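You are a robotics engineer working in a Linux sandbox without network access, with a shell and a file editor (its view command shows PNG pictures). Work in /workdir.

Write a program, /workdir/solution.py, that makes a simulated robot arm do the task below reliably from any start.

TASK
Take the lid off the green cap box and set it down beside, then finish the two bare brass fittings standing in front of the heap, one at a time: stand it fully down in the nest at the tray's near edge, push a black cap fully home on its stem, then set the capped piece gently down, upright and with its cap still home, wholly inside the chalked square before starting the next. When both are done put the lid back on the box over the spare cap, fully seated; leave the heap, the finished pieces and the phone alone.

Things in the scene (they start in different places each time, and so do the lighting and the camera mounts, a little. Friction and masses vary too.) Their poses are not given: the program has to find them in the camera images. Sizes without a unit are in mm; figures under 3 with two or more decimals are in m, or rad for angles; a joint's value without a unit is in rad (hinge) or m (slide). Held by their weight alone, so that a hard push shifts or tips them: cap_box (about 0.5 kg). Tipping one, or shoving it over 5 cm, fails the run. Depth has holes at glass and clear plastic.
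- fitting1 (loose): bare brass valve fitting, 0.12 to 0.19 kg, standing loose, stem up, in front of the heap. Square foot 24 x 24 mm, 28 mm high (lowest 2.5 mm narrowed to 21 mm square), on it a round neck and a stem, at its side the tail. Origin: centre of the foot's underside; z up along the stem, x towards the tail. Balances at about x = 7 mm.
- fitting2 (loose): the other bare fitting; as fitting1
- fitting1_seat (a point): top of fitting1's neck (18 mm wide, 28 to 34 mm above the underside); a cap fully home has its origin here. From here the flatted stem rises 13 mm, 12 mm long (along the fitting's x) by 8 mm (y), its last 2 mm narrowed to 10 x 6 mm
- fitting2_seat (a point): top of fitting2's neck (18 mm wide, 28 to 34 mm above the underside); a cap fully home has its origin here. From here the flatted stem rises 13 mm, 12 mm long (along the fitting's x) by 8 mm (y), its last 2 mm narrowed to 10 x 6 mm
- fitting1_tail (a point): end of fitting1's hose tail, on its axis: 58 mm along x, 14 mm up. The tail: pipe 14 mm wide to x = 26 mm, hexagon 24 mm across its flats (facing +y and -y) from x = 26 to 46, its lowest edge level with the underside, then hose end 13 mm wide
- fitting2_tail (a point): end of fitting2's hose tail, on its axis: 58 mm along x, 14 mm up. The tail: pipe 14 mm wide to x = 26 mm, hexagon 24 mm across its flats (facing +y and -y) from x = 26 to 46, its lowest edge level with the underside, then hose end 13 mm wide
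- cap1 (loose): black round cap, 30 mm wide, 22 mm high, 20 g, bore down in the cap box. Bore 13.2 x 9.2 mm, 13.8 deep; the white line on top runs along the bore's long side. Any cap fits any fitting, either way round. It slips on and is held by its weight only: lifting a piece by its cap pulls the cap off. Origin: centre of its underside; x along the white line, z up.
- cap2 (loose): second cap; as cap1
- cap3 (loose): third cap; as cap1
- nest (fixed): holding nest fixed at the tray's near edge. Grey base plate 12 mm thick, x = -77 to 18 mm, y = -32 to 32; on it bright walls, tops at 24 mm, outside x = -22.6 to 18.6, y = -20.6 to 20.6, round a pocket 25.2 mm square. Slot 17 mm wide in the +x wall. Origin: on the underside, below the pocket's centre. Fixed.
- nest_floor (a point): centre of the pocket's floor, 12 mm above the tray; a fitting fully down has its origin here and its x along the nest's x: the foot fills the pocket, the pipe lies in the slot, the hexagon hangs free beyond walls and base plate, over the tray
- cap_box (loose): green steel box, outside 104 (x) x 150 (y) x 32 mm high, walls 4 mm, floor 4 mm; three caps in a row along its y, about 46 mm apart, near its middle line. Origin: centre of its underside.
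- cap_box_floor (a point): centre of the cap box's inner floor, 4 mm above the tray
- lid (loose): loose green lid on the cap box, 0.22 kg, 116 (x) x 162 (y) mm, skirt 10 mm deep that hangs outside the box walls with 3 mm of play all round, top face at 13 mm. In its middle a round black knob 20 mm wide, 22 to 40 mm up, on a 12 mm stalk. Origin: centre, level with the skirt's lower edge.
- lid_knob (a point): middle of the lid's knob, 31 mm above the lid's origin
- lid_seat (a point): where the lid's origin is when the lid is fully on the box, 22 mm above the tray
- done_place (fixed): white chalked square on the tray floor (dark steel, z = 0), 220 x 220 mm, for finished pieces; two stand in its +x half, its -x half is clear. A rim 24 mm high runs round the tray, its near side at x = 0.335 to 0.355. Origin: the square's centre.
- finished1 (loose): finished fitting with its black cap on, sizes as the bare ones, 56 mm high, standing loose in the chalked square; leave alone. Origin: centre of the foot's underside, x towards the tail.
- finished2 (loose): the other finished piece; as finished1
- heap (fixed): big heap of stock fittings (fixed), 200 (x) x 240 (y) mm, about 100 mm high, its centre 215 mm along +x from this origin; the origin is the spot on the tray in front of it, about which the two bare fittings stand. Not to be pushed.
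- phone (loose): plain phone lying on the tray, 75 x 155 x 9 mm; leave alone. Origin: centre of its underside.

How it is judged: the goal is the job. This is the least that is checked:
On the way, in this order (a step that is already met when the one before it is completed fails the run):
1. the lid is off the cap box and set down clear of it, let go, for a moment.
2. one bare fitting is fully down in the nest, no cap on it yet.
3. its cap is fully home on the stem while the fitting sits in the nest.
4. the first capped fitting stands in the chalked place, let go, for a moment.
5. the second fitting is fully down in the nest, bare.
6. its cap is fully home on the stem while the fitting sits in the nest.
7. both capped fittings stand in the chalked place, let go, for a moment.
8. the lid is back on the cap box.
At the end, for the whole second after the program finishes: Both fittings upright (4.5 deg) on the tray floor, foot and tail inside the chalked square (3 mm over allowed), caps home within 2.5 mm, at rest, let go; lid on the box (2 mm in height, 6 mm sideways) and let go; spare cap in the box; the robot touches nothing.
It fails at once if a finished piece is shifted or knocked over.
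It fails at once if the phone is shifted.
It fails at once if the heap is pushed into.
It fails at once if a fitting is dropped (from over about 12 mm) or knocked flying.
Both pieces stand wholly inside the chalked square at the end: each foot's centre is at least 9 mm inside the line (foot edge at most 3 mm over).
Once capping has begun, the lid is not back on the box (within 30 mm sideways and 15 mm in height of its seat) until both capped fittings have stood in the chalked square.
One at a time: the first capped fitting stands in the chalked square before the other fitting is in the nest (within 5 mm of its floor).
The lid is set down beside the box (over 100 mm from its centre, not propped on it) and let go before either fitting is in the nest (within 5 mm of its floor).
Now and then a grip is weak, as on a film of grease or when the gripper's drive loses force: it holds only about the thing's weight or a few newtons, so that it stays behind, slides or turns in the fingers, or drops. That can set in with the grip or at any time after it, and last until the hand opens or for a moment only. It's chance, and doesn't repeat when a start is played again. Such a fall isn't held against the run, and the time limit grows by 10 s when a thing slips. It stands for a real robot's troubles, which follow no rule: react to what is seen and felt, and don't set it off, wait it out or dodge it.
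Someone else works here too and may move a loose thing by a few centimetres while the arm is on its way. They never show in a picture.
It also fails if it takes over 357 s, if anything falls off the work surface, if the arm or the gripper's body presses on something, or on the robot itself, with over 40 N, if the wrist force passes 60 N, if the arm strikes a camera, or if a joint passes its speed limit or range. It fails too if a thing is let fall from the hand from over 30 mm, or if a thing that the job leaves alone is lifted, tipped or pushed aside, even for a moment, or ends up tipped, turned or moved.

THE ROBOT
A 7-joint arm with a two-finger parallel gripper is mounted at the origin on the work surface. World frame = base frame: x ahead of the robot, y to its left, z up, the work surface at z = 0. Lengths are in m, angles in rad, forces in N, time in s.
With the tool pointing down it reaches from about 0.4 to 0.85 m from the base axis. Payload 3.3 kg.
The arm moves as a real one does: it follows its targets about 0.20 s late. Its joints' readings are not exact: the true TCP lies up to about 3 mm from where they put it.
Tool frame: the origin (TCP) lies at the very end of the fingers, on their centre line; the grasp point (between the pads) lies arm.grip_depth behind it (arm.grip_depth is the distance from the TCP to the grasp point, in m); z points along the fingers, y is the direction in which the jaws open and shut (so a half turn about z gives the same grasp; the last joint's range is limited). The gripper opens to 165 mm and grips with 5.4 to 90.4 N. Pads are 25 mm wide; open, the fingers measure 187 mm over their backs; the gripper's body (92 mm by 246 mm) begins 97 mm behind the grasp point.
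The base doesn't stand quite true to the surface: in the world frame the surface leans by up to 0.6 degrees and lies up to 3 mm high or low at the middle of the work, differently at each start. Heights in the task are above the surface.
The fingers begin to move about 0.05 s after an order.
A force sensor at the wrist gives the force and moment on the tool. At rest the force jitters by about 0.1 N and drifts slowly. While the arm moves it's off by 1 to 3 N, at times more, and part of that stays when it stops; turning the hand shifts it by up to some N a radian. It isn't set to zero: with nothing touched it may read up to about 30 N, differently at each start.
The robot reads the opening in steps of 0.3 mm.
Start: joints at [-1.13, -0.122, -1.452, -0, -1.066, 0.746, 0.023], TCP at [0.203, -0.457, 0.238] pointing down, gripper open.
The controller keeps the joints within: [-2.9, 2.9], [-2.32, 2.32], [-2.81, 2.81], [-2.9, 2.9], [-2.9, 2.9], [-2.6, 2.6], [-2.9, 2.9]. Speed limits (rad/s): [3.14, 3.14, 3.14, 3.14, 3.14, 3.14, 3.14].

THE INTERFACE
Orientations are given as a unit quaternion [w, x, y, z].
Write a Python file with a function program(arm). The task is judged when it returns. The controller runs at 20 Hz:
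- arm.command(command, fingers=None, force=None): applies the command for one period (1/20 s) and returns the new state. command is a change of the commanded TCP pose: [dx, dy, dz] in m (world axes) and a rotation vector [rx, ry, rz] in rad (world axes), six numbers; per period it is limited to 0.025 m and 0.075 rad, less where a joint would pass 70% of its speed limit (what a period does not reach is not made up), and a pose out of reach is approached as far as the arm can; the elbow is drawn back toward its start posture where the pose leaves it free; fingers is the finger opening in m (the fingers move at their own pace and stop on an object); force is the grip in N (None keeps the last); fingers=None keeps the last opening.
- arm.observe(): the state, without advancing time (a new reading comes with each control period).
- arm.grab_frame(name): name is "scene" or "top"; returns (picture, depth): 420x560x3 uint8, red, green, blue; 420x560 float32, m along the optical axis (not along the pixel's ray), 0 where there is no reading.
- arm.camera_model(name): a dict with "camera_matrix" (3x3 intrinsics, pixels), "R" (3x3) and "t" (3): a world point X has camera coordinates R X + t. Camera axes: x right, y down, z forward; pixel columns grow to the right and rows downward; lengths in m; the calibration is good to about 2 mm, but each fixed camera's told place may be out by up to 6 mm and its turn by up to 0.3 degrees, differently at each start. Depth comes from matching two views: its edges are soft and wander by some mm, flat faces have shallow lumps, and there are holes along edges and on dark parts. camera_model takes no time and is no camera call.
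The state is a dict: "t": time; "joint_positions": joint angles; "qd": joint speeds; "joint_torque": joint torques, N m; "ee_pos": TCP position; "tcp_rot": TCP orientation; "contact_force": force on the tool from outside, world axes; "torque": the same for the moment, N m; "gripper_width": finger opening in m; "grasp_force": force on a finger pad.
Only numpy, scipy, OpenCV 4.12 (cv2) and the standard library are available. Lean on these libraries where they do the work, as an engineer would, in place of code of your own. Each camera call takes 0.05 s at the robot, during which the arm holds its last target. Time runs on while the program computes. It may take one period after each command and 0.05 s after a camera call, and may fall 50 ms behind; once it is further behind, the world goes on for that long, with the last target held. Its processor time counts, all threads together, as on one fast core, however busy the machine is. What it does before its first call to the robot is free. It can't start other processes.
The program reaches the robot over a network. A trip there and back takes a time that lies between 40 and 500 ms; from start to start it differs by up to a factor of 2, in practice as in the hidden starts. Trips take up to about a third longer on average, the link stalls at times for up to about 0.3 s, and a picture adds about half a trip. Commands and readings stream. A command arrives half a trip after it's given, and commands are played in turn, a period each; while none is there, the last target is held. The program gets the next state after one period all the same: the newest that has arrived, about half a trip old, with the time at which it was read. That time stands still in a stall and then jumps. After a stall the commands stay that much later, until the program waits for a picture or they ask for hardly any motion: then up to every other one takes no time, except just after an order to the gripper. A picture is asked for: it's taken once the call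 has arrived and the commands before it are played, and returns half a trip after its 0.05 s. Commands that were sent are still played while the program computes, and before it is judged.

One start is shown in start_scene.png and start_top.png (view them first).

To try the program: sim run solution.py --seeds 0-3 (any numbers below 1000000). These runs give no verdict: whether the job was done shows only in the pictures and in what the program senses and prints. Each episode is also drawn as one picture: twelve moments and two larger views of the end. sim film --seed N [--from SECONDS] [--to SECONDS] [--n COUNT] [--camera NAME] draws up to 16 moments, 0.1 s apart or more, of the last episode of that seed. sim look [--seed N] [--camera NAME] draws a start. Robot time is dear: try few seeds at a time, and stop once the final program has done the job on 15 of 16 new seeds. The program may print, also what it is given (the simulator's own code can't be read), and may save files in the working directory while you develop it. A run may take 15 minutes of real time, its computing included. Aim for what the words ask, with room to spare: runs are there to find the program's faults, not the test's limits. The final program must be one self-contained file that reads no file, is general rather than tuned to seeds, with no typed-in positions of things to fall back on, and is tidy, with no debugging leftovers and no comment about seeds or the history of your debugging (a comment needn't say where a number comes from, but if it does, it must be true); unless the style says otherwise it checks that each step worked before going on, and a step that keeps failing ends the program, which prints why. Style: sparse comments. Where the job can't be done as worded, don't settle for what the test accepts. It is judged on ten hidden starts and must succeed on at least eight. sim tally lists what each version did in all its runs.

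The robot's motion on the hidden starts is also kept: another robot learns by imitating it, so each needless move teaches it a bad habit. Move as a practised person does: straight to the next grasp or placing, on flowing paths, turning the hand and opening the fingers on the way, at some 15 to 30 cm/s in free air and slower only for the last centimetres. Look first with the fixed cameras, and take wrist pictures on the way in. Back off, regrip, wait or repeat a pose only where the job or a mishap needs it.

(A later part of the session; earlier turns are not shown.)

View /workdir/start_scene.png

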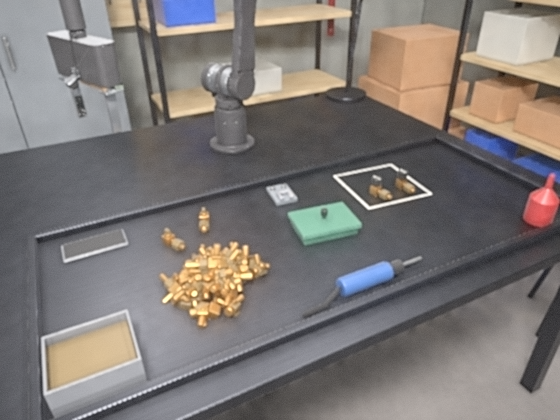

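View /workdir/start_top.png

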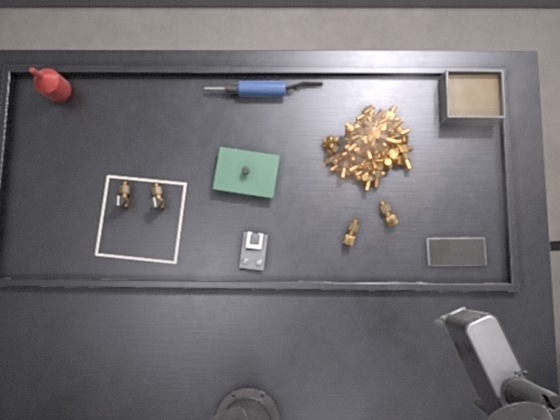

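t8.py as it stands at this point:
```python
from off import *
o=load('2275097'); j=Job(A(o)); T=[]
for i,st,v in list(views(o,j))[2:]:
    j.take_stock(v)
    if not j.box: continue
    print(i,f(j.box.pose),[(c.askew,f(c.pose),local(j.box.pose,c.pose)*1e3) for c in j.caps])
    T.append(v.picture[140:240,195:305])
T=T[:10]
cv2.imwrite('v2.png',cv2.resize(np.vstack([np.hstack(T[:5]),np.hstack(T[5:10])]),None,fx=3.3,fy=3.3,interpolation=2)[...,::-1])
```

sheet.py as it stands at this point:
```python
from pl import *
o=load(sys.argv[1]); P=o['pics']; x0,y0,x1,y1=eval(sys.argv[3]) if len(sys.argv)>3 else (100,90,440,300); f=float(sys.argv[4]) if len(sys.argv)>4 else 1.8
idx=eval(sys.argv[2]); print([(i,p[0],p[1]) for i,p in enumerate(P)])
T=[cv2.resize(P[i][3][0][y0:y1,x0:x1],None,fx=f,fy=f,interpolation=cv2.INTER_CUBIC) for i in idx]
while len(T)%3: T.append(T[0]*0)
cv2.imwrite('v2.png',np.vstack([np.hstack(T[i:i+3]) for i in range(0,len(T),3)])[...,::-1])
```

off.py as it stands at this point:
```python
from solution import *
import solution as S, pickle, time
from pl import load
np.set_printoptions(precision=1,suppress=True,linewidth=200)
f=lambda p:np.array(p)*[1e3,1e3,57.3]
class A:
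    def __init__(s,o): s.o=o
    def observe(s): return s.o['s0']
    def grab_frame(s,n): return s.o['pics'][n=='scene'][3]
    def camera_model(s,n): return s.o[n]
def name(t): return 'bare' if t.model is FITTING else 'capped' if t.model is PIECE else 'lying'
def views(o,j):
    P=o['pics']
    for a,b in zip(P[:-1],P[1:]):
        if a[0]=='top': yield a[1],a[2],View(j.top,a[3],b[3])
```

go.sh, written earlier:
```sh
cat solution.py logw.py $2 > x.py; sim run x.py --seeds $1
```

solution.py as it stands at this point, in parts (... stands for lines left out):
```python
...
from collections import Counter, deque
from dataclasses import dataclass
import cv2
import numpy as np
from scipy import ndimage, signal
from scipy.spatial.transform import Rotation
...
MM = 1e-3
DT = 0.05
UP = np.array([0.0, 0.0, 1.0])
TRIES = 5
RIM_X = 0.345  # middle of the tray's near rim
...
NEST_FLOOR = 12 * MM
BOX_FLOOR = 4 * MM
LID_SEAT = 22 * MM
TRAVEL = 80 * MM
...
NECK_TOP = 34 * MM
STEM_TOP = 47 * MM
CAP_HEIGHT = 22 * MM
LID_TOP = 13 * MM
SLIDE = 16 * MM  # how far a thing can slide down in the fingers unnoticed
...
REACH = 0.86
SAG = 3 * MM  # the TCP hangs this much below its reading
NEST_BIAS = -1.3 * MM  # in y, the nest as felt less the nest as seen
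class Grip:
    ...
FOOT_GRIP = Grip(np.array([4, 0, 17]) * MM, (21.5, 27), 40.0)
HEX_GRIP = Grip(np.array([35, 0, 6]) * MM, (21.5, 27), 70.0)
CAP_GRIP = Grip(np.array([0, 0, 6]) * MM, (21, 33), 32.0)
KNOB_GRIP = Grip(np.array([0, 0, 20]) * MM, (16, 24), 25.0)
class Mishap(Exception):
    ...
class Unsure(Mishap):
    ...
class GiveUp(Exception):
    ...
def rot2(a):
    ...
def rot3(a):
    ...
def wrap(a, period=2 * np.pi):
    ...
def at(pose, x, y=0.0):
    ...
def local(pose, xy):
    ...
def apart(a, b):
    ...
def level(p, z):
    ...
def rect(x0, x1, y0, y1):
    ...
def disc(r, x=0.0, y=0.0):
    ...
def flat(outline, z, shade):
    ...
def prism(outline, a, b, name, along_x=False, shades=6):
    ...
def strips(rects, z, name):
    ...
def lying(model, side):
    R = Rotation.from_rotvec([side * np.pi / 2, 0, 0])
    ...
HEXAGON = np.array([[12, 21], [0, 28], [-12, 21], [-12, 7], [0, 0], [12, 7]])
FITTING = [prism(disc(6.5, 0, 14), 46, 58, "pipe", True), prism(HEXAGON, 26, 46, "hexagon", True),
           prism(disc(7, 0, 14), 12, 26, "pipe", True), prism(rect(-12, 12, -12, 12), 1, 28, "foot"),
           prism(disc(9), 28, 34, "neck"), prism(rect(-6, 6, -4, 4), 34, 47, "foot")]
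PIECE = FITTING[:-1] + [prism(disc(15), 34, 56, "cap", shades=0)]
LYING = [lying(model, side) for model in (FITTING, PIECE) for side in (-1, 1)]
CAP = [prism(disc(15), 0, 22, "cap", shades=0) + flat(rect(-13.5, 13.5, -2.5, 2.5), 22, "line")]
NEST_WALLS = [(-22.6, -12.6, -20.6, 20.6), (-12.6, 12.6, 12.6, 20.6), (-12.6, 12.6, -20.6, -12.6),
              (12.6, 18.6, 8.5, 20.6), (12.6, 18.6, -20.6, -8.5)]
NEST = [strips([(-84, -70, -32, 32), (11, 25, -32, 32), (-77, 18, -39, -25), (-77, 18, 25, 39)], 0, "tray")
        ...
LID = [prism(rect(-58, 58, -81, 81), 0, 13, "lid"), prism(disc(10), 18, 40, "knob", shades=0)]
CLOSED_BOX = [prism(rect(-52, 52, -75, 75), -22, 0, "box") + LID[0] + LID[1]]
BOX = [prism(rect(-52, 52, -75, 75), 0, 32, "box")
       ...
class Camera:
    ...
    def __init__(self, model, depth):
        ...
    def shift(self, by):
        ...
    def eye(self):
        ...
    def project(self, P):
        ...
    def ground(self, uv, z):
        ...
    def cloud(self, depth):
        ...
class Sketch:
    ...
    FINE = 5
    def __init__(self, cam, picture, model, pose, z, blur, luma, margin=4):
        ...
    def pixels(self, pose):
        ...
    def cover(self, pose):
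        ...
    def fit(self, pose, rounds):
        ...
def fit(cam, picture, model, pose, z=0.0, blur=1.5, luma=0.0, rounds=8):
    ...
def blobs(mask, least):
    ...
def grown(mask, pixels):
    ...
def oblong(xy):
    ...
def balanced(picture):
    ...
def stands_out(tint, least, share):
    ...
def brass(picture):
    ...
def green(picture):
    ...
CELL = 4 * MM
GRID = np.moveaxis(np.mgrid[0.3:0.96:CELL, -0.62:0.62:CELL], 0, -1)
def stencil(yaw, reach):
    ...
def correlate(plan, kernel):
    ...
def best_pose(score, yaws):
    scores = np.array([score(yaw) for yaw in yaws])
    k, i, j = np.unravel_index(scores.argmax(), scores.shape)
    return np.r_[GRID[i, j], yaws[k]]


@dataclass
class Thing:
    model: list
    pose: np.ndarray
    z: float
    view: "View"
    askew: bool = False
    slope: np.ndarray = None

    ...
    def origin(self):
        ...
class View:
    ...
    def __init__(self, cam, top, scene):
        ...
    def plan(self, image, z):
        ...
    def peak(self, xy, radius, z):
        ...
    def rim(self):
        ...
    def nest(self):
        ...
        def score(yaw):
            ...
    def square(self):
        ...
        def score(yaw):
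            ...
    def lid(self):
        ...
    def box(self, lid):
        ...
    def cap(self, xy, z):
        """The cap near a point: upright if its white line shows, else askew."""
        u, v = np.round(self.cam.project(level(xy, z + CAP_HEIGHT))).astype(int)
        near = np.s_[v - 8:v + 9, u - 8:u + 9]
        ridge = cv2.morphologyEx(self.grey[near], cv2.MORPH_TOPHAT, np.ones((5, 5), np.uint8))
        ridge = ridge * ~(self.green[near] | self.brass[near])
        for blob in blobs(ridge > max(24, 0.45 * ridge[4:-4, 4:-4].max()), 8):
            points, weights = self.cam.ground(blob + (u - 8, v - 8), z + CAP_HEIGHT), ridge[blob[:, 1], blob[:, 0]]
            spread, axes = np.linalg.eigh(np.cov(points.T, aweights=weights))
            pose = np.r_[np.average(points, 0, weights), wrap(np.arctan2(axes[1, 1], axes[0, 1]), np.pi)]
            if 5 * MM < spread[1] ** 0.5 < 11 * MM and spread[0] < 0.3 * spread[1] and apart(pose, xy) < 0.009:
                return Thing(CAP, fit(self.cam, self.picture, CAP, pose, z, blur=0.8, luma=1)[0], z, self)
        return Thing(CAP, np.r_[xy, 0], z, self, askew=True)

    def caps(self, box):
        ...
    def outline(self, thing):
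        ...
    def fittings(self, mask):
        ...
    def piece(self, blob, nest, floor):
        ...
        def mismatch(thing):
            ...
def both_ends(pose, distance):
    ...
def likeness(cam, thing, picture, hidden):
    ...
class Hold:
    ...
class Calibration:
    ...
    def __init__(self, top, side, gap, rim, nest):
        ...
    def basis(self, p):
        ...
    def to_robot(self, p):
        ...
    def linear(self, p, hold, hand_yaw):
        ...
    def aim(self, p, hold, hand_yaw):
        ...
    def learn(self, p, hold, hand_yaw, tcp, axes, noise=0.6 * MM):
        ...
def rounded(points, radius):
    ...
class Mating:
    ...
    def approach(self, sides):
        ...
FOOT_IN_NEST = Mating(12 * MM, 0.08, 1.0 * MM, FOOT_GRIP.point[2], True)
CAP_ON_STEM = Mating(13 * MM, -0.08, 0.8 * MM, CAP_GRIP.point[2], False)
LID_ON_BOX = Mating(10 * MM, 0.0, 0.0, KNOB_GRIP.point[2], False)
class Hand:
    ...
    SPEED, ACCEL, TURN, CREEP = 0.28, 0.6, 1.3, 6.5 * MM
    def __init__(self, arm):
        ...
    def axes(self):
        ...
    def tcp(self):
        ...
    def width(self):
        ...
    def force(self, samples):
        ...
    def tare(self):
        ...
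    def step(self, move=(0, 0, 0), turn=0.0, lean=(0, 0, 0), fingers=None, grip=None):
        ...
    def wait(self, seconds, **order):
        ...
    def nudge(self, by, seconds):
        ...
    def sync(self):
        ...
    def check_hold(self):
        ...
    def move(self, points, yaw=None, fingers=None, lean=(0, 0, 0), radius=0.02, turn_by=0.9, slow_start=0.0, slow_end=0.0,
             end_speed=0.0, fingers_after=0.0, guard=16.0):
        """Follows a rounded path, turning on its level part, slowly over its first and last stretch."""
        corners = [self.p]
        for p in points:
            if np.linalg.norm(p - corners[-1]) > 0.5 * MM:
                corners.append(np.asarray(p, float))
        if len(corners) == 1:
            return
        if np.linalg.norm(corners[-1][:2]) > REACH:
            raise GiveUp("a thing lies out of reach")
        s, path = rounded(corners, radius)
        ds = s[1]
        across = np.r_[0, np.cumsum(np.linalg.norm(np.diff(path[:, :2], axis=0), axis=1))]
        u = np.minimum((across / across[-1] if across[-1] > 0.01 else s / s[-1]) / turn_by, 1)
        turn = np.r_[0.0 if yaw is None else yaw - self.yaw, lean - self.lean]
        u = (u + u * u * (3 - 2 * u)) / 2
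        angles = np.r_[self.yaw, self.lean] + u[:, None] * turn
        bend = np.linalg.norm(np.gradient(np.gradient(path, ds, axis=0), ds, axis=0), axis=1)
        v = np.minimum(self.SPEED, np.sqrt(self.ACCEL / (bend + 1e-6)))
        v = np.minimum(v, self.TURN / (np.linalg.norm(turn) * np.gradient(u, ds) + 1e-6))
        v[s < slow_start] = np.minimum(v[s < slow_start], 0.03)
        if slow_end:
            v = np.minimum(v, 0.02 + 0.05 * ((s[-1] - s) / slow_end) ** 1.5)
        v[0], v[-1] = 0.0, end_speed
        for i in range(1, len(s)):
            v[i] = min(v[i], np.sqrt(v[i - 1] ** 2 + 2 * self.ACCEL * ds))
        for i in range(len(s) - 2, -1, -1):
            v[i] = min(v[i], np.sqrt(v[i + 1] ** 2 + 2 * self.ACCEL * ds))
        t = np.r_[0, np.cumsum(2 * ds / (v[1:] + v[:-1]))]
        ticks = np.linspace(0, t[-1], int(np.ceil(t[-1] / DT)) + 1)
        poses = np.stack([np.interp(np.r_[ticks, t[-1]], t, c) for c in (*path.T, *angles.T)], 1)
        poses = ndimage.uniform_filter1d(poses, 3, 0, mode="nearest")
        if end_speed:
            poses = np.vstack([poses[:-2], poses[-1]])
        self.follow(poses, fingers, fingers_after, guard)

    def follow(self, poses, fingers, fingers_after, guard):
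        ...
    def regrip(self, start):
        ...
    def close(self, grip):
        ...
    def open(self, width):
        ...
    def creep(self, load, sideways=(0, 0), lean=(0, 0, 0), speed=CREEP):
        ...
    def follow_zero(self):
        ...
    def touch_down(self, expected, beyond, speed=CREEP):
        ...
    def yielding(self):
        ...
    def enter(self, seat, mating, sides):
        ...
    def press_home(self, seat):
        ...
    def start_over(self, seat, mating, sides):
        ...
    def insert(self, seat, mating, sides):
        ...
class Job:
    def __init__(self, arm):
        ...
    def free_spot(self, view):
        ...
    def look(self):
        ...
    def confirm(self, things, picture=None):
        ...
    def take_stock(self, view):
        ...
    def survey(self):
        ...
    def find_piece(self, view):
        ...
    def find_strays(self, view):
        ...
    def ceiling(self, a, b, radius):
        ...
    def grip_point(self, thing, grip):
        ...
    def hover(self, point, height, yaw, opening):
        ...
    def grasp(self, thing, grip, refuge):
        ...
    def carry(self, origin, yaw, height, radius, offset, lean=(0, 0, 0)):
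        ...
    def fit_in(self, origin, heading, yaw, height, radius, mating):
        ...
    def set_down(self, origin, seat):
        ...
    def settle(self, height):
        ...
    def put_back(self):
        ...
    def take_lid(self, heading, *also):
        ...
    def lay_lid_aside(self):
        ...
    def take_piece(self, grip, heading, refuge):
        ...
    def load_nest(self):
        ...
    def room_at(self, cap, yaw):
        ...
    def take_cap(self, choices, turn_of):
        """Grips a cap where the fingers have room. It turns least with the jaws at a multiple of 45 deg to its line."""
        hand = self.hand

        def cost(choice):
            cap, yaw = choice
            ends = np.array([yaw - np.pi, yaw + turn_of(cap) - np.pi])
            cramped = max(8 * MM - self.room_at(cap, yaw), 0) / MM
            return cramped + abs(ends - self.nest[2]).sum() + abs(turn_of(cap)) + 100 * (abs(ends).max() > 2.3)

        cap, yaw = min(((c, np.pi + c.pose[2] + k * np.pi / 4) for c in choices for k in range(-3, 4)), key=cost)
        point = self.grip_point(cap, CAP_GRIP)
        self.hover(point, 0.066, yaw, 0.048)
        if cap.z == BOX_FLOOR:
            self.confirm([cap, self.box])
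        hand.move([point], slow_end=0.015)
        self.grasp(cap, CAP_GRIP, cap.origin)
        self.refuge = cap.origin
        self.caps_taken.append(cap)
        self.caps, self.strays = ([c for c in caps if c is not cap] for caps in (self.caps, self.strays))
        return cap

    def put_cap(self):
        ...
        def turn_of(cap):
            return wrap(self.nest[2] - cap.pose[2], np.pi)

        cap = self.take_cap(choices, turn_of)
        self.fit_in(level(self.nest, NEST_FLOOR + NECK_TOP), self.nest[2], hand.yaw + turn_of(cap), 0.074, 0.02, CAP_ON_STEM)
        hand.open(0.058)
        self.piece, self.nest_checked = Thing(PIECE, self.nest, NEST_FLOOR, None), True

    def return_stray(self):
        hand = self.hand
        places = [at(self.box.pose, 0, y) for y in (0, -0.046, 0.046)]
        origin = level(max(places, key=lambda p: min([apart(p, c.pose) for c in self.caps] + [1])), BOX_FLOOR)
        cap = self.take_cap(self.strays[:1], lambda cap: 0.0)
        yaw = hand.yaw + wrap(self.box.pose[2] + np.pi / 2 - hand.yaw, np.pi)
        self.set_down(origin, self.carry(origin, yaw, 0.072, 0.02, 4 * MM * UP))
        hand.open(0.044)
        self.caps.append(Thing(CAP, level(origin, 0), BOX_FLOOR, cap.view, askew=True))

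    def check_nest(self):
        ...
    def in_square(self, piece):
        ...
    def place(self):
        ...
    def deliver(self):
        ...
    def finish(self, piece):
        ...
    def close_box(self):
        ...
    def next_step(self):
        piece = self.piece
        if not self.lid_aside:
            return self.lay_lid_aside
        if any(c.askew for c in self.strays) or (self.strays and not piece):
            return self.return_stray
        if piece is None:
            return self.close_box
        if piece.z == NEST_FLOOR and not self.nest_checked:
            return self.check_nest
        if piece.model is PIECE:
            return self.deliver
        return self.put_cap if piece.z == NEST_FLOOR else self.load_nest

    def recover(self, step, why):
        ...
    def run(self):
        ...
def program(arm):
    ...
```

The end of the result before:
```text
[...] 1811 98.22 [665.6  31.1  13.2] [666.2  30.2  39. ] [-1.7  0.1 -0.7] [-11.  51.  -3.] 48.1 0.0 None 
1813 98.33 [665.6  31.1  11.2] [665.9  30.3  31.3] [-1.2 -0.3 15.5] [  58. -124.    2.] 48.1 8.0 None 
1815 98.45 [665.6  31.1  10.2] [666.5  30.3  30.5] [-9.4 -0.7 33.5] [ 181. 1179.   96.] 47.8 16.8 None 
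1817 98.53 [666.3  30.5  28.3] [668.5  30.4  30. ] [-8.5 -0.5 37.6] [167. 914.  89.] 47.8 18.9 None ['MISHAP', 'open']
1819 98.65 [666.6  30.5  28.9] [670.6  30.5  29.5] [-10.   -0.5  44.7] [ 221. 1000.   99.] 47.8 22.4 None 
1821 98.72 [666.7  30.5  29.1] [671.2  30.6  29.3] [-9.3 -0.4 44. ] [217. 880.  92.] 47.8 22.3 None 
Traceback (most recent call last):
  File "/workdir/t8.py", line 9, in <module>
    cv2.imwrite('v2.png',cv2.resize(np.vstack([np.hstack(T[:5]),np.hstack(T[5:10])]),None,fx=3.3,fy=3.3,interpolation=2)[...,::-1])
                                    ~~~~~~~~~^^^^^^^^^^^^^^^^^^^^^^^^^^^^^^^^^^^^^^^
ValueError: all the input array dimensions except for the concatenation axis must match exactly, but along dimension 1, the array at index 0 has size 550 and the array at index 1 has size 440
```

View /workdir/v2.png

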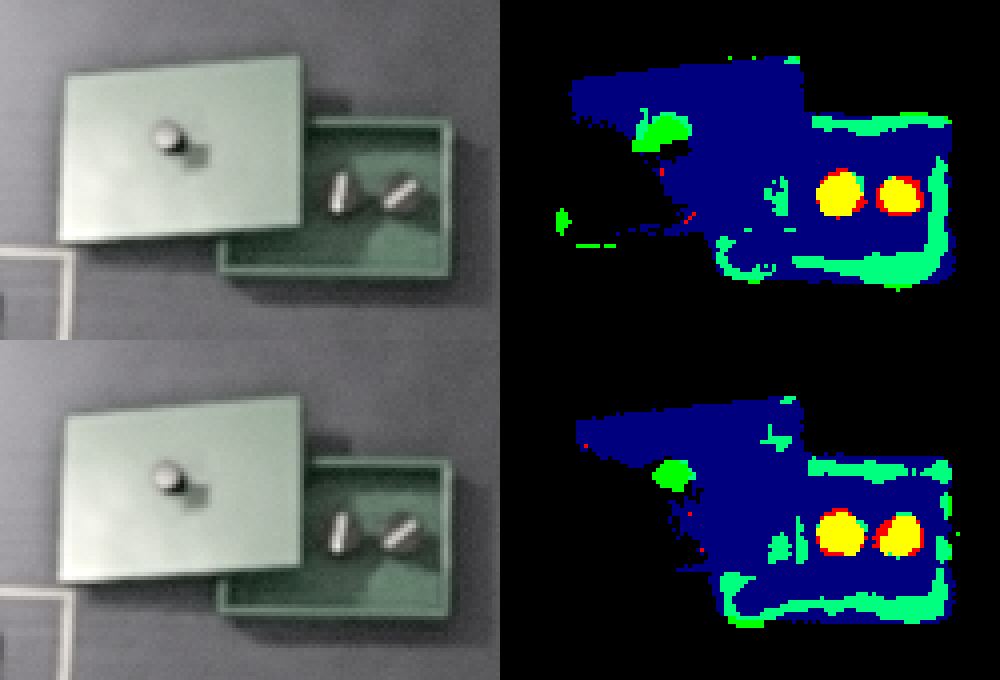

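```bash
cd /workdir && export OMP_NUM_THREADS=1 && sed -i 's/T=T\[:10\]/T=(T+T)[:10]/' t8.py && python t8.py >/dev/null; python sheet.py 2275097 "[0]" >/dev/null; python t8.py > /dev/null
```

View /workdir/v2.png

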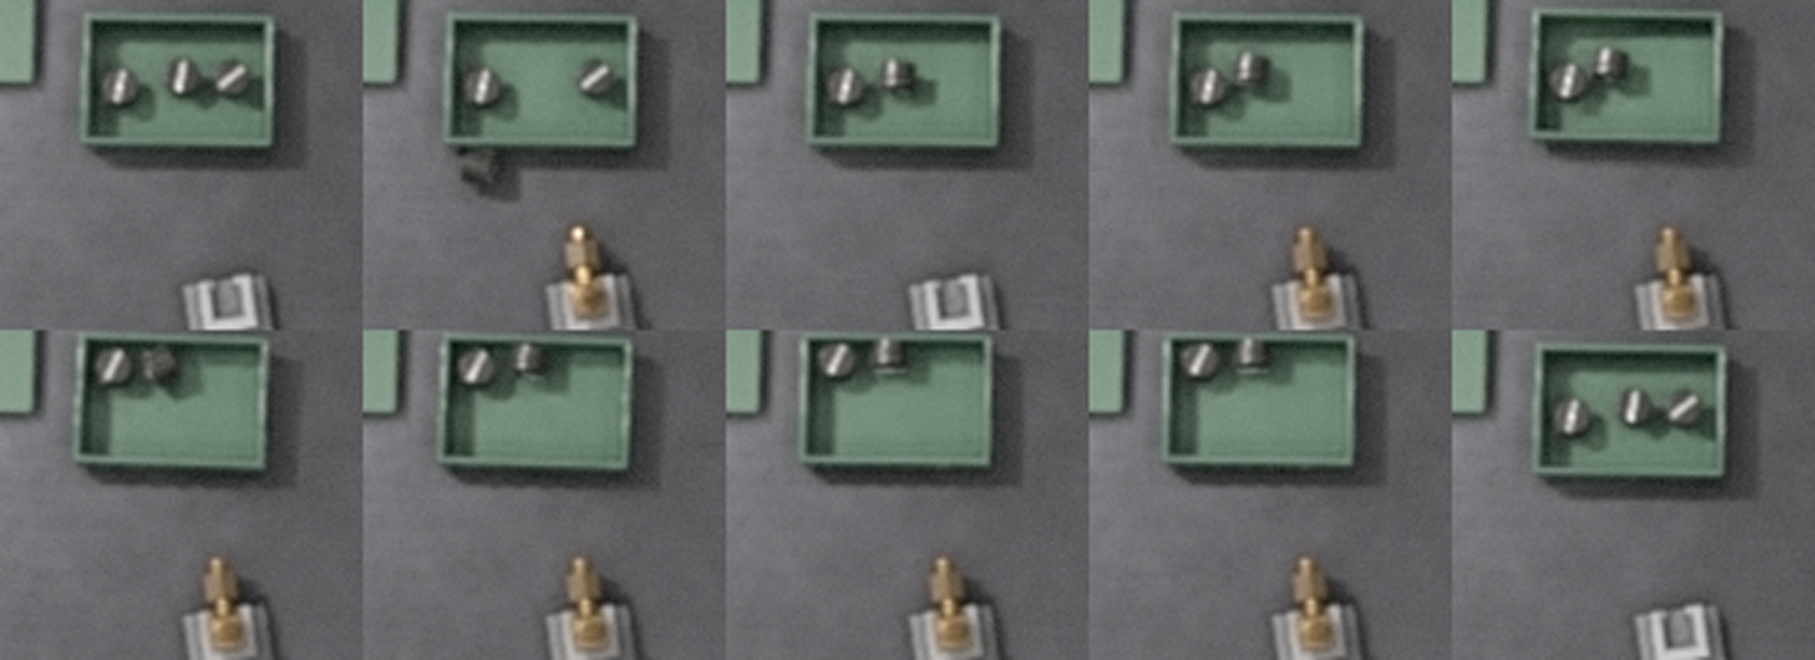

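```bash
cd /workdir && export OMP_NUM_THREADS=1 && cat > t8.py <<'E'
from off import *
for k in ('2275097','0046299','0543260','8941741','8666752','6809242'):
  o=load(k); j=Job(A(o))
  for i,st,v in list(views(o,j))[1:7]:
    j.box=None; j.take_stock(v)
    if not j.box: continue
    out=[]
    for c in j.caps:
        mf=fit(j.top,v.picture,CAP,c.pose,c.z,blur=.8,luma=1)[1]
        g=lambda pts: cv2.remap(v.grey,j.top.project(np.array([level(at(c.pose,x,y),.026) for x,y in pts]))[None].astype(np.float32),None,1).mean()
        xs=np.arange(-9,10,3)*MM
        a=g([(x,0) for x in xs]); b=g([(x*.7,y) for x in xs for y in (-.008,.008)])
        out.append('%s mf%.2f line%.0f side%.0f h%.0f |'%('A'*c.askew,mf,a,b,v.peak(c.pose,.004,.026)*1e3))
    print(k,i,*out)
E
python t8.py
```

```text
2275097 513  mf0.57 line195 side90 h27 |  mf0.75 line189 side81 h25 |  mf0.68 line205 side77 h26 |
2275097 859  mf0.55 line194 side91 h27 |  mf0.58 line190 side82 h25 |
2275097 1429  mf0.61 line194 side91 h27 |  mf0.83 line170 side86 h31 |
2275097 1745  mf0.64 line194 side90 h25 |  mf0.84 line176 side88 h34 |
2275097 1895  mf0.66 line197 side90 h25 |  mf0.83 line175 side93 h25 |
0046299 231  mf0.66 line193 side126 h26 |  mf0.68 line197 side120 h21 |  mf0.64 line194 side104 h26 |
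0046299 475  mf0.66 line189 side124 h24 |  mf0.68 line195 side118 h24 |  mf0.63 line190 side101 h24 |
0046299 504  mf0.66 line191 side126 h24 |  mf0.68 line196 side119 h26 |  mf0.63 line193 side103 h25 |
0046299 951  mf0.70 line206 side124 h26 |  mf0.67 line196 side117 h25 |  mf0.64 line191 side101 h24 |
0046299 1337  mf0.71 line208 side126 h25 |  mf0.68 line196 side119 h21 |
0046299 1403  mf0.71 line207 side126 h26 |  mf0.67 line196 side119 h22 |
0543260 232  mf0.63 line194 side124 h24 |  mf0.65 line203 side124 h28 |  mf0.69 line192 side121 h24 |
0543260 341  mf0.65 line204 side124 h27 |  mf0.64 line192 side123 h27 |  mf0.70 line185 side117 h25 |
0543260 369  mf0.63 line198 side126 h28 |  mf0.66 line204 side124 h26 |  mf0.72 line197 side123 h24 |
0543260 684  mf0.64 line201 side124 h28 |  mf0.64 line192 side125 h27 |  mf0.70 line187 side118 h25 |
0543260 1070  mf0.61 line205 side125 h29 |  mf0.67 line192 side120 h22 |
0543260 1135  mf0.62 line202 side123 h27 |  mf0.67 line186 side118 h23 |
8941741 399  mf0.76 line195 side102 h28 |  mf0.71 line184 side90 h26 |  mf0.72 line186 side89 h27 |
8941741 942  mf0.71 line201 side109 h28 |  mf0.56 line192 side95 h25 |
8941741 942  mf0.70 line201 side109 h28 |  mf0.56 line192 side95 h26 |
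8666752 227  mf0.70 line199 side88 h25 |  mf0.70 line208 side82 h26 |  mf0.67 line211 side81 h28 |
8666752 772  mf0.62 line198 side89 h26 |  mf0.56 line215 side82 h25 |
6809242 234  mf0.76 line223 side99 h23 |  mf0.72 line220 side111 h22 |  mf0.71 line216 side101 h25 |
6809242 566  mf0.76 line227 side104 h24 |  mf0.70 line227 side116 h26 |  mf0.72 line225 side106 h23 |
6809242 1094  mf0.60 line223 side112 h26 |  mf0.71 line221 side103 h21 |
```

```bash
cd /workdir && python - <<'E'
exec(open('ed.py').read())
rep('''                return Thing(CAP, fit(self.cam, self.picture, CAP, pose, z, blur=0.8, luma=1)[0], z, self)''',
'''                pose, misfit = fit(self.cam, self.picture, CAP, pose, z, blur=0.8, luma=1)
                return Thing(CAP, pose, z, self, doubtful=misfit > 0.79)''')
rep('''    askew: bool = False
    slope''','''    askew: bool = False
    doubtful: bool = False
    slope''')
rep('''            return cramped + abs(ends - self.nest[2]).sum() + abs(turn_of(cap)) + 100 * (abs(ends).max() > 2.3)''',
'''            turning = abs(ends - self.nest[2]).sum() + abs(turn_of(cap)) + 100 * (abs(ends).max() > 2.3)
            return cramped + turning + 15 * cap.doubtful''')
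rep('''        self.hover(point, 0.066, yaw, 0.048)
        if cap.z == BOX_FLOOR:
            self.confirm([cap, self.box])
        hand.move([point], slow_end=0.015)''','''        cramped = self.room_at(cap, yaw) < 4 * MM
        self.hover(point, 0.066, yaw, 0.039 if cramped else 0.048)
        if cap.z == BOX_FLOOR:
            self.confirm([cap, self.box])
        hand.move([point], slow_end=0.06 if cramped else 0.015)''')
rep("for y in (0, -0.046, 0.046)]","for y in (-0.046, 0.046, 0)]")
rep('''        cap = self.take_cap(self.strays[:1], lambda cap: 0.0)
        yaw = hand.yaw + wrap(self.box.pose[2] + np.pi / 2 - hand.yaw, np.pi)''','''        cap = self.take_cap([max(self.strays, key=self.in_the_way)], lambda cap: 0.0)
        yaw = np.pi + wrap(self.box.pose[2] + np.pi / 2, np.pi) if abs(hand.yaw - np.pi) > 0.8 else hand.yaw''')
rep("        yaw = np.pi + wrap(self.box.pose[2] + np.pi / 2, np.pi) if abs(hand.yaw - np.pi) > 0.8 else hand.yaw",
"        yaw = min(self.box.pose[2] + np.pi * np.array([0.5, 1.5]), key=lambda yaw: abs(yaw - hand.yaw))")
rep('''    def return_stray(self):''','''    def in_the_way(self, cap):
        near = [at(self.nest, 0.015)] + [t.pose for t in [self.piece] + self.waiting if t]
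        return cap.askew and (min(apart(cap.pose, p) for p in near) < 0.065 or abs(local(self.square, cap.pose)).max() < 0.13)

    def return_stray(self):''')
rep("if any(c.askew for c in self.strays) or (self.strays and not piece):","if any(not piece or self.in_the_way(c) for c in self.strays):")
save()
E
sh go.sh 14-21
```

```text
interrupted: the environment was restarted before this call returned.
```

Call bash:
```json
{"restart": true}
```

```bash
cd /workdir; nproc; pgrep -af "sim run" ; python -m py_compile solution.py && echo compiles; grep -n "doubtful\|in_the_way\|cramped" solution.py; wc -l solution.py; awk 'length>120{print FILENAME": "FNR": "length}' solution.py; grep -n "print(\|# " solution.py; ls -lt --time-style=full-iso r | head -8; timeout 20 sim tally | tail -12
```

```text
4
compiles
328:    doubtful: bool = False
448:                return Thing(CAP, pose, z, self, doubtful=misfit > 0.79)
1176:            cramped = max(8 * MM - self.room_at(cap, yaw), 0) / MM
1178:            return cramped + turning + 15 * cap.doubtful
1182:        cramped = self.room_at(cap, yaw) < 4 * MM
1183:        self.hover(point, 0.066, yaw, 0.039 if cramped else 0.048)
1186:        hand.move([point], slow_end=0.06 if cramped else 0.015)
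1207:    def in_the_way(self, cap):
1215:        cap = self.take_cap([max(self.strays, key=self.in_the_way)], lambda cap: 0.0)
1301:        if any(not piece or self.in_the_way(c) for c in self.strays):
1344 solution.py
solution.py: 497: 125
solution.py: 504: 127
solution.py: 696: 122
solution.py: 814: 123
solution.py: 876: 126
solution.py: 1026: 123
solution.py: 1203: 125
solution.py: 1209: 126
21:RIM_X = 0.345  # middle of the tray's near rim
22:# Heights above the tray.
27:# Heights and lengths on the parts.
32:SLIDE = 16 * MM  # how far a thing can slide down in the fingers unnoticed
33:# The arm.
35:SAG = 3 * MM  # the TCP hangs this much below its reading
36:NEST_BIAS = -1.3 * MM  # in y, the nest as felt less the nest as seen
41:    point: np.ndarray  # of the TCP, in the thing's frame
42:    widths: tuple  # least and greatest opening, in mm
64:# ---------------------------------------------------------------- geometry
103:# ---------------------------------------------------------------- models (mm)
104:# A model is a list of parts, a part a list of faces (corners, normal, shade).
150:# ---------------------------------------------------------------- vision
530:# ---------------------------------------------------------------- camera to robot
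540:    refuge: np.ndarray  # where to put it down if the step fails
550:        # Along x the rim is the reference; in y and z the truth is first taken to lie between the two cameras.
586:# ---------------------------------------------------------------- motion
607:    depth: float  # from the rim to the seat
608:    lean: float  # about each axis, the leading corner down
609:    aside: float  # along each axis
610:    reach: float  # from the TCP to the held thing's underside
611:    firm: bool  # whether the other part stands still when pushed
747:            # The first readings still belong to the contact that the move leaves.
755:        print("the grip is slack; gripping again")
816:        # Under load the arm gives more along y than along x.
882:# ---------------------------------------------------------------- the job
928:    # ---- looking
1020:    # ---- handling
1105:    # ---- the steps
1129:        # Where the camera next sees the lid shows its error along the jaws.
1332:                print(f"{name}: {why}")
1342:        print("Done.")
1344:        print("Stopped:", why)
total 1009864
-rw-r--r-- 1 agent agent 52519478 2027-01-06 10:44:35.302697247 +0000 2275097.pkl
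-rw-r--r-- 1 agent agent 15050518 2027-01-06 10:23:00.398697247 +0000 0980366.pkl
-rw-r--r-- 1 agent agent 11650411 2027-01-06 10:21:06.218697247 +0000 0866197.pkl
-rw-r--r-- 1 agent agent 40906871 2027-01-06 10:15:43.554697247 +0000 0543260.pkl
-rw-r--r-- 1 agent agent 41075488 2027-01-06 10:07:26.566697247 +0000 0046299.pkl
-rw-r--r-- 1 agent agent 21998744 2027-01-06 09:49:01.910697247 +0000 8941741.pkl
-rw-r--r-- 1 agent agent 20697631 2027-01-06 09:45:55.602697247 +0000 8755447.pkl
version 16, x.py: 2 runs, on seeds 3-4; peak wrist force 25 N, highest fall 0 mm, largest shift of a thing to be left alone 0 mm
version 17, x.py: 8 runs, on seeds 0-7; peak wrist force 25 N, highest fall 15 mm, largest shift of a thing to be left alone 0 mm
version 18, x.py: 8 runs, on seeds 0-7; peak wrist force 14 N, highest fall 0 mm, largest shift of a thing to be left alone 0 mm
version 19, x2.py: 4 runs, on seeds 1,5-7; peak wrist force 24 N, highest fall 0 mm, largest shift of a thing to be left alone 0 mm
version 20, x.py: 6 runs, on seeds 8-13; peak wrist force 60 N, highest fall 0 mm, largest shift of a thing to be left alone 0 mm
version 21, x.py: 2 runs, on seeds 122,126; peak wrist force 30 N, highest fall 0 mm, largest shift of a thing to be left alone 0 mm
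version 22, p1.py: 16 runs, on seeds 106,108,113-114,117,121,125,127,131-132,134-135,137-138,143,147; peak wrist force 0 N, highest fall 0 mm, largest shift of a thing to be left alone 0 mm
version 23, x.py: 1 runs, on seeds 114; peak wrist force 4 N, highest fall 16 mm, largest shift of a thing to be left alone 0 mm
version 24, x.py: 1 runs, on seeds 137; peak wrist force 9 N, highest fall 22 mm, largest shift of a thing to be left alone 0 mm
version 25, x.py: 1 runs, on seeds 114; peak wrist force 47 N, highest fall 29 mm, largest shift of a thing to be left alone 0 mm
version 26, x.py: 4 runs, on seeds 14-17; peak wrist force 27 N, highest fall 2 mm, largest shift of a thing to be left alone 0 mm
The program as it stands hasn't run.
```

```bash
cd /workdir && cp solution.py before_wrap.py && python - <<'E'
import ast
src=open('solution.py').read(); out=[]
for l in src.split('\n'):
    if len(l)>120:
        stack=[]; best=None
        for i,c in enumerate(l[:119]):
            if c in '([': stack.append(i)
            elif c in ')]': stack.pop()
            elif c==' ' and stack and i>55 and (l[i-1]==',' or l[i+1:i+4]=='or ' or l[i+1:i+3]=='+ '):
                if best is None or len(stack)<=best[0]: best=(len(stack),i,stack[-1]+1)
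        if best: l=l[:best[1]]+'\n'+' '*best[2]+l[best[1]+1:]
    out.append(l)
new='\n'.join(out)
assert ast.dump(ast.parse(new))==ast.dump(ast.parse(src))
open('solution.py','w').write(new)
E
md5sum solution.py; (timeout 660 sim run solution.py --seeds 200-203 > final1.txt 2>&1 &)
diff before_wrap.py solution.py | grep '^>'; awk 'length>120{print FNR": "$0}' solution.py
ls -lt --time-style=full-iso pics | head -8; grep -l "seed 14" /tmp/bash_jobs.*/*/stdout 2>/dev/null | head -2 | xargs -r cat | head -90
```

```text
15722e1ef665ff9529c0f9535e2ee490  solution.py
>             errors = (colour - yellow)[near] / 0.3, (cv2.GaussianBlur(rise, (0, 0), 1.5)
>                                                      + floor - self.height)[near] / 0.008
>             for model, z in [(m, 0.0) for m in [FITTING, PIECE] + LYING] + [(FITTING, 0.02),
>                                                                             (PIECE, 0.02)] * int(beside_nest):
>     def move(self, points, yaw=None, fingers=None, lean=(0, 0, 0), radius=0.02, turn_by=0.9, slow_start=0.0,
>              slow_end=0.0,
>             seat = level(self.tcp[:2] + sides.T @ np.where(walls, -1.5, 2.5) * MM,
>                          seat[2]) if walls.any() else guesses.pop(0)
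>         return self.terrain[np.linalg.norm(GRID - a[:2] - along[..., None] * way,
>                                            axis=-1) < radius].max(initial=0) + 0.012
>         self.fit_in(level(self.nest, NEST_FLOOR + NECK_TOP), self.nest[2], hand.yaw + turn_of(cap), 0.074, 0.02,
>                     CAP_ON_STEM)
>         return cap.askew and (min(apart(cap.pose, p) for p in near) < 0.065
>                               or abs(local(self.square, cap.pose)).max() < 0.13)
817:         """Presses down; on an edge, pushes toward two sides and eases off. Returns whether it is in, and the walls met."""
total 126120
-rw-r--r-- 1 agent agent 1992790 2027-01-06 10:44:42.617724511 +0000 film_80_114.png
-rw-r--r-- 1 agent agent 1859297 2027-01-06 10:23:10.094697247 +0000 film_79_137.png
-rw-r--r-- 1 agent agent 1828432 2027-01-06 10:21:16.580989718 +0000 film_78_114.png
-rw-r--r-- 1 agent agent 1915269 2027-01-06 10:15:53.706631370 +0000 film_61_126.png
-rw-r--r-- 1 agent agent 1949277 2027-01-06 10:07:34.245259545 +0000 film_60_122.png
-rw-r--r-- 1 agent agent  296113 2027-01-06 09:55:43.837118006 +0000 look_50.png
-rw-r--r-- 1 agent agent  291047 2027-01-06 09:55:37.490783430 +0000 look_49.png
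```

```bash
cd /workdir && python - <<'E'
import ast,re
src=s=open('solution.py').read()
def cut(a,b,new):
    global s
    i=s.index(a); j=s.index(b,i)+len(b); s=s[:i]+new+s[j:]
cut('            errors = (colour','[near] / 0.008','''            errors = ((colour - yellow)[near] / 0.3,
                      (cv2.GaussianBlur(rise, (0, 0), 1.5) + floor - self.height)[near] / 0.008)''')
cut('            for model, z in [(m, 0.0)','int(beside_nest):','''            for model, z in ([(m, 0.0) for m in [FITTING, PIECE] + LYING]
                             + [(FITTING, 0.02), (PIECE, 0.02)] * int(beside_nest)):''')
cut('             slow_end=0.0,\n','guard=16.0):','             slow_end=0.0, end_speed=0.0, fingers_after=0.0, guard=16.0):')
cut('            seat = level(self.tcp[:2] + sides.T','guesses.pop(0)','''            seat = (level(self.tcp[:2] + sides.T @ np.where(walls, -1.5, 2.5) * MM, seat[2])
                    if walls.any() else guesses.pop(0))''')
cut('        return self.terrain[np','+ 0.012','''        return self.terrain[
            np.linalg.norm(GRID - a[:2] - along[..., None] * way, axis=-1) < radius].max(initial=0) + 0.012''')
assert ast.dump(ast.parse(s))==ast.dump(ast.parse(src))
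s=s.replace('Presses down; on an edge, pushes toward two sides and eases off. Returns whether it is in, and the walls met.','Presses down; on an edge, pushes toward two sides. Returns whether it is in, and the walls met.')
open('tidy.py','w').write(s)
names={n.name for n in ast.walk(ast.parse(s)) if isinstance(n,(ast.FunctionDef,ast.ClassDef))}|set(re.findall(r'^([A-Z_]+) =',s,re.M))
print('unused',[n for n in names if len(re.findall(r'\b'+n+r'\b',s))<2], 'long',[i for i,l in enumerate(s.split('\n')) if len(l)>120], re.findall(r'seed|pickle|open\(["\']',s))
E
for i in $(seq 84); do pgrep -f "sim run" >/dev/null && ! grep -q " run$" final1.txt || break; sleep 5; done; cat final1.txt
```

```text
unused ['program'] long [] []
seed 200: ran (89.3 s, 0.52 s of it while the program computed)
  peaks (forces smoothed over 0.04 s; joint_speed as a share of its limit): {'wrist_N': 22.97, 'joint_speed': 0.42}
  printed:
    the grip is slack; gripping again
    the grip is slack; gripping again
    the grip is slack; gripping again
    Done.
seed 201: ran (85.37 s, 0.47 s of it while the program computed)
  peaks (forces smoothed over 0.04 s; joint_speed as a share of its limit): {'wrist_N': 16.34, 'joint_speed': 0.42}
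  printed:
    the grip is slack; gripping again
    the grip is slack; gripping again
    Done.
seed 202: ran (80.05 s, 0.53 s of it while the program computed)
  peaks (forces smoothed over 0.04 s; joint_speed as a share of its limit): {'wrist_N': 19.55, 'joint_speed': 0.45}
  printed:
    Done.
seed 203: ran (81.13 s, 0.5 s of it while the program computed)
  peaks (forces smoothed over 0.04 s; joint_speed as a share of its limit): {'wrist_N': 19.83, 'joint_speed': 0.42}
  printed:
    Done.
seed 200 drawn, picture: /workdir/pics/film_88_200.png
seed 201 drawn, picture: /workdir/pics/film_88_201.png
seed 202 drawn, picture: /workdir/pics/film_88_202.png
seed 203 drawn, picture: /workdir/pics/film_88_203.png
4 run
```

```bash
cd /workdir && cp tidy.py solution.py && python -m py_compile solution.py && (timeout 480 sim run solution.py --seeds 204-207 > final2.txt 2>&1 &) ; cd /workdir; cat > ends.py <<'E'
import cv2,sys,numpy as np
T=[cv2.imread(f) for f in sys.argv[1:]]; print(T[0].shape)
T=[t[int(t.shape[0]*.58):] for t in T]; T=[cv2.resize(t,None,fx=1000/t.shape[1],fy=1000/t.shape[1],interpolation=3) for t in T]
cv2.imwrite('v2.png',np.vstack([np.hstack(T[:2]),np.hstack(T[2:])]))
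E
python ends.py pics/film_88_20[0-3].png
```

View /workdir/v2.png

```text
(1125, 1200, 3)
```

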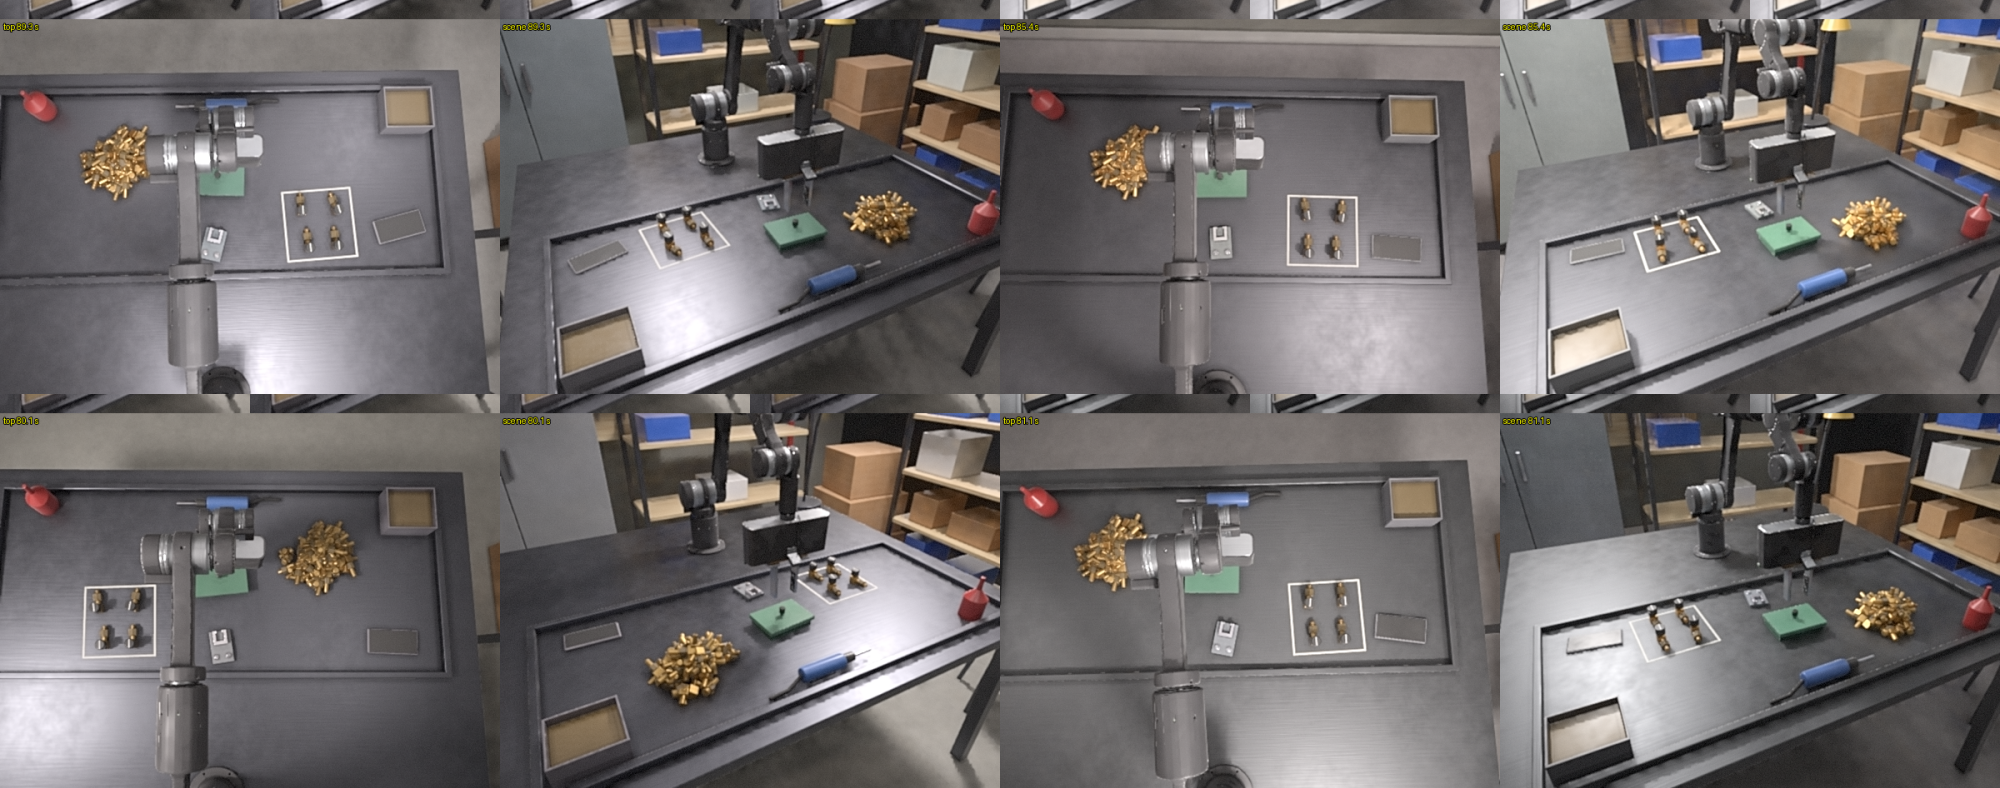

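```bash
cd /workdir && end=$(date -d "11:27:40" +%s); while [ $(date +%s) -lt $end ] && ! grep -q " run$" final2.txt; do sleep 3; done; cat final2.txt; rm -f v2.png; python ends.py pics/film_*_20[4-7].png; timeout 10 sim tally | tail -4
```

View /workdir/v2.png

```text
seed 204: ran (85.33 s, 0.55 s of it while the program computed)
  peaks (forces smoothed over 0.04 s; joint_speed as a share of its limit): {'wrist_N': 24.79, 'joint_speed': 0.41}
  printed:
    Done.
seed 205: ran (86.19 s, 0.56 s of it while the program computed)
  peaks (forces smoothed over 0.04 s; joint_speed as a share of its limit): {'wrist_N': 24.35, 'joint_speed': 0.42}
  printed:
    Done.
seed 206: ran (84.41 s, 0.57 s of it while the program computed)
  peaks (forces smoothed over 0.04 s; joint_speed as a share of its limit): {'wrist_N': 19.49, 'joint_speed': 0.41}
  printed:
    Done.
seed 207: ran (81.14 s, 0.47 s of it while the program computed)
  peaks (forces smoothed over 0.04 s; joint_speed as a share of its limit): {'wrist_N': 20.54, 'joint_speed': 0.42}
  printed:
    Done.
seed 204 drawn, picture: /workdir/pics/film_92_204.png
seed 205 drawn, picture: /workdir/pics/film_92_205.png
seed 206 drawn, picture: /workdir/pics/film_92_206.png
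seed 207 drawn, picture: /workdir/pics/film_92_207.png
4 run
(1125, 1200, 3)
version 25, x.py: 1 runs, on seeds 114; peak wrist force 47 N, highest fall 29 mm, largest shift of a thing to be left alone 0 mm
version 26, x.py: 4 runs, on seeds 14-17; peak wrist force 27 N, highest fall 2 mm, largest shift of a thing to be left alone 0 mm
version 27, solution.py: 4 runs, on seeds 200-203; peak wrist force 23 N, highest fall 0 mm, largest shift of a thing to be left alone 0 mm
version 28, solution.py as it stands: 4 runs, on seeds 204-207; peak wrist force 25 N, highest fall 0 mm, largest shift of a thing to be left alone 0 mm
```

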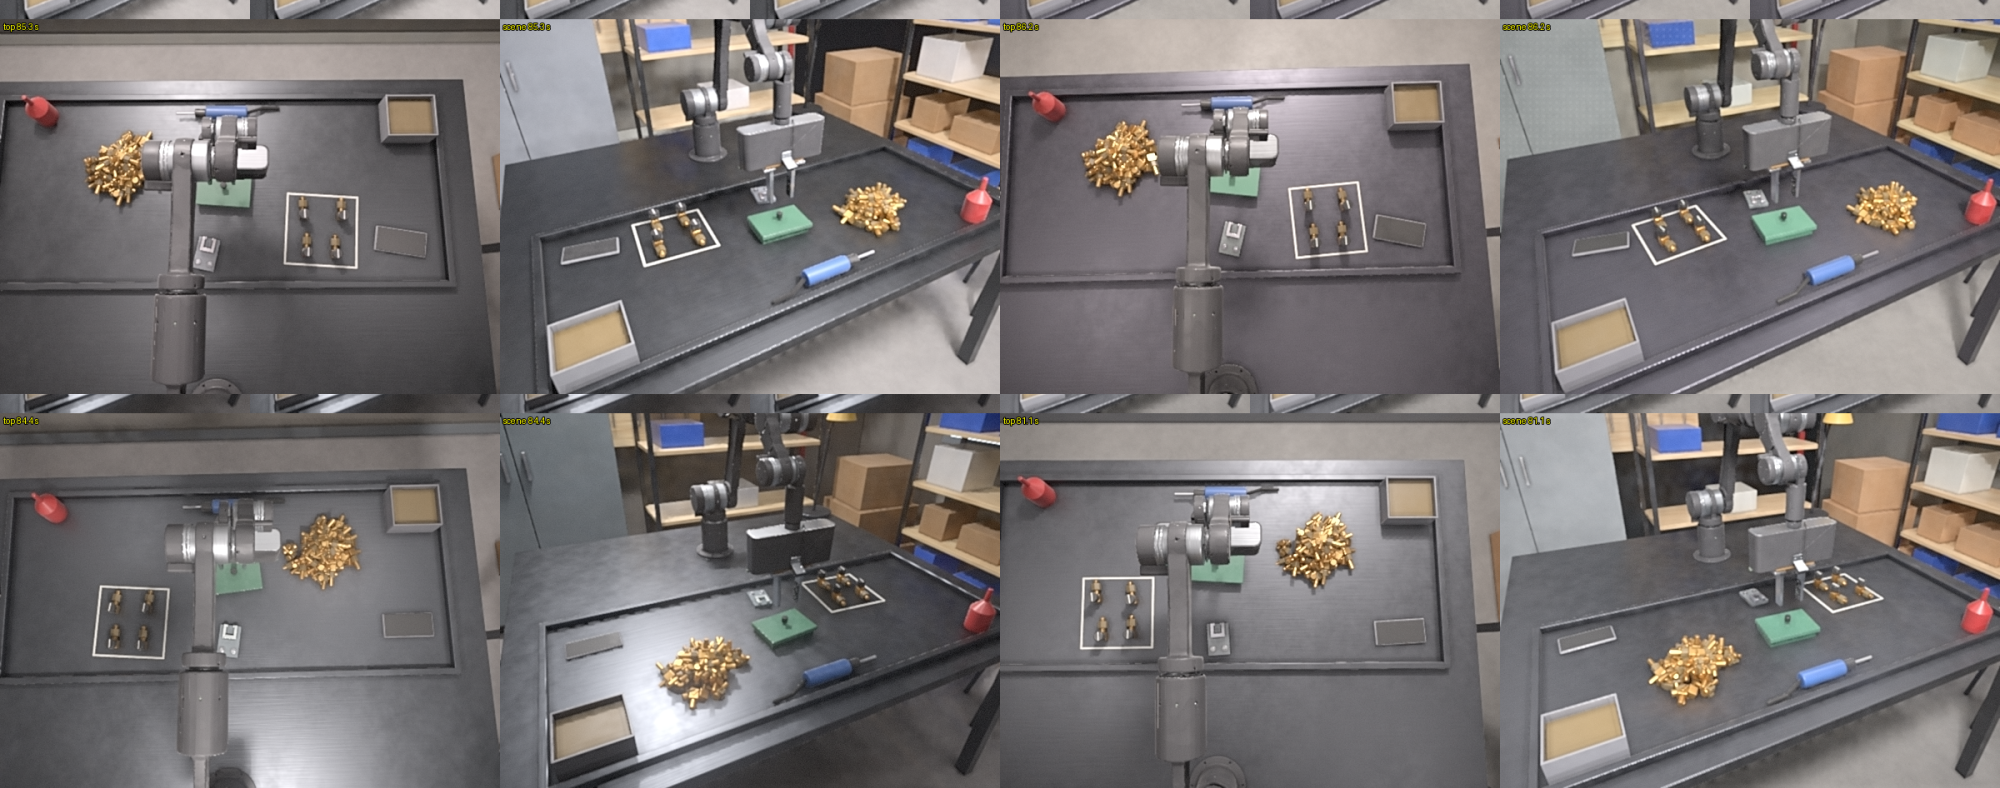

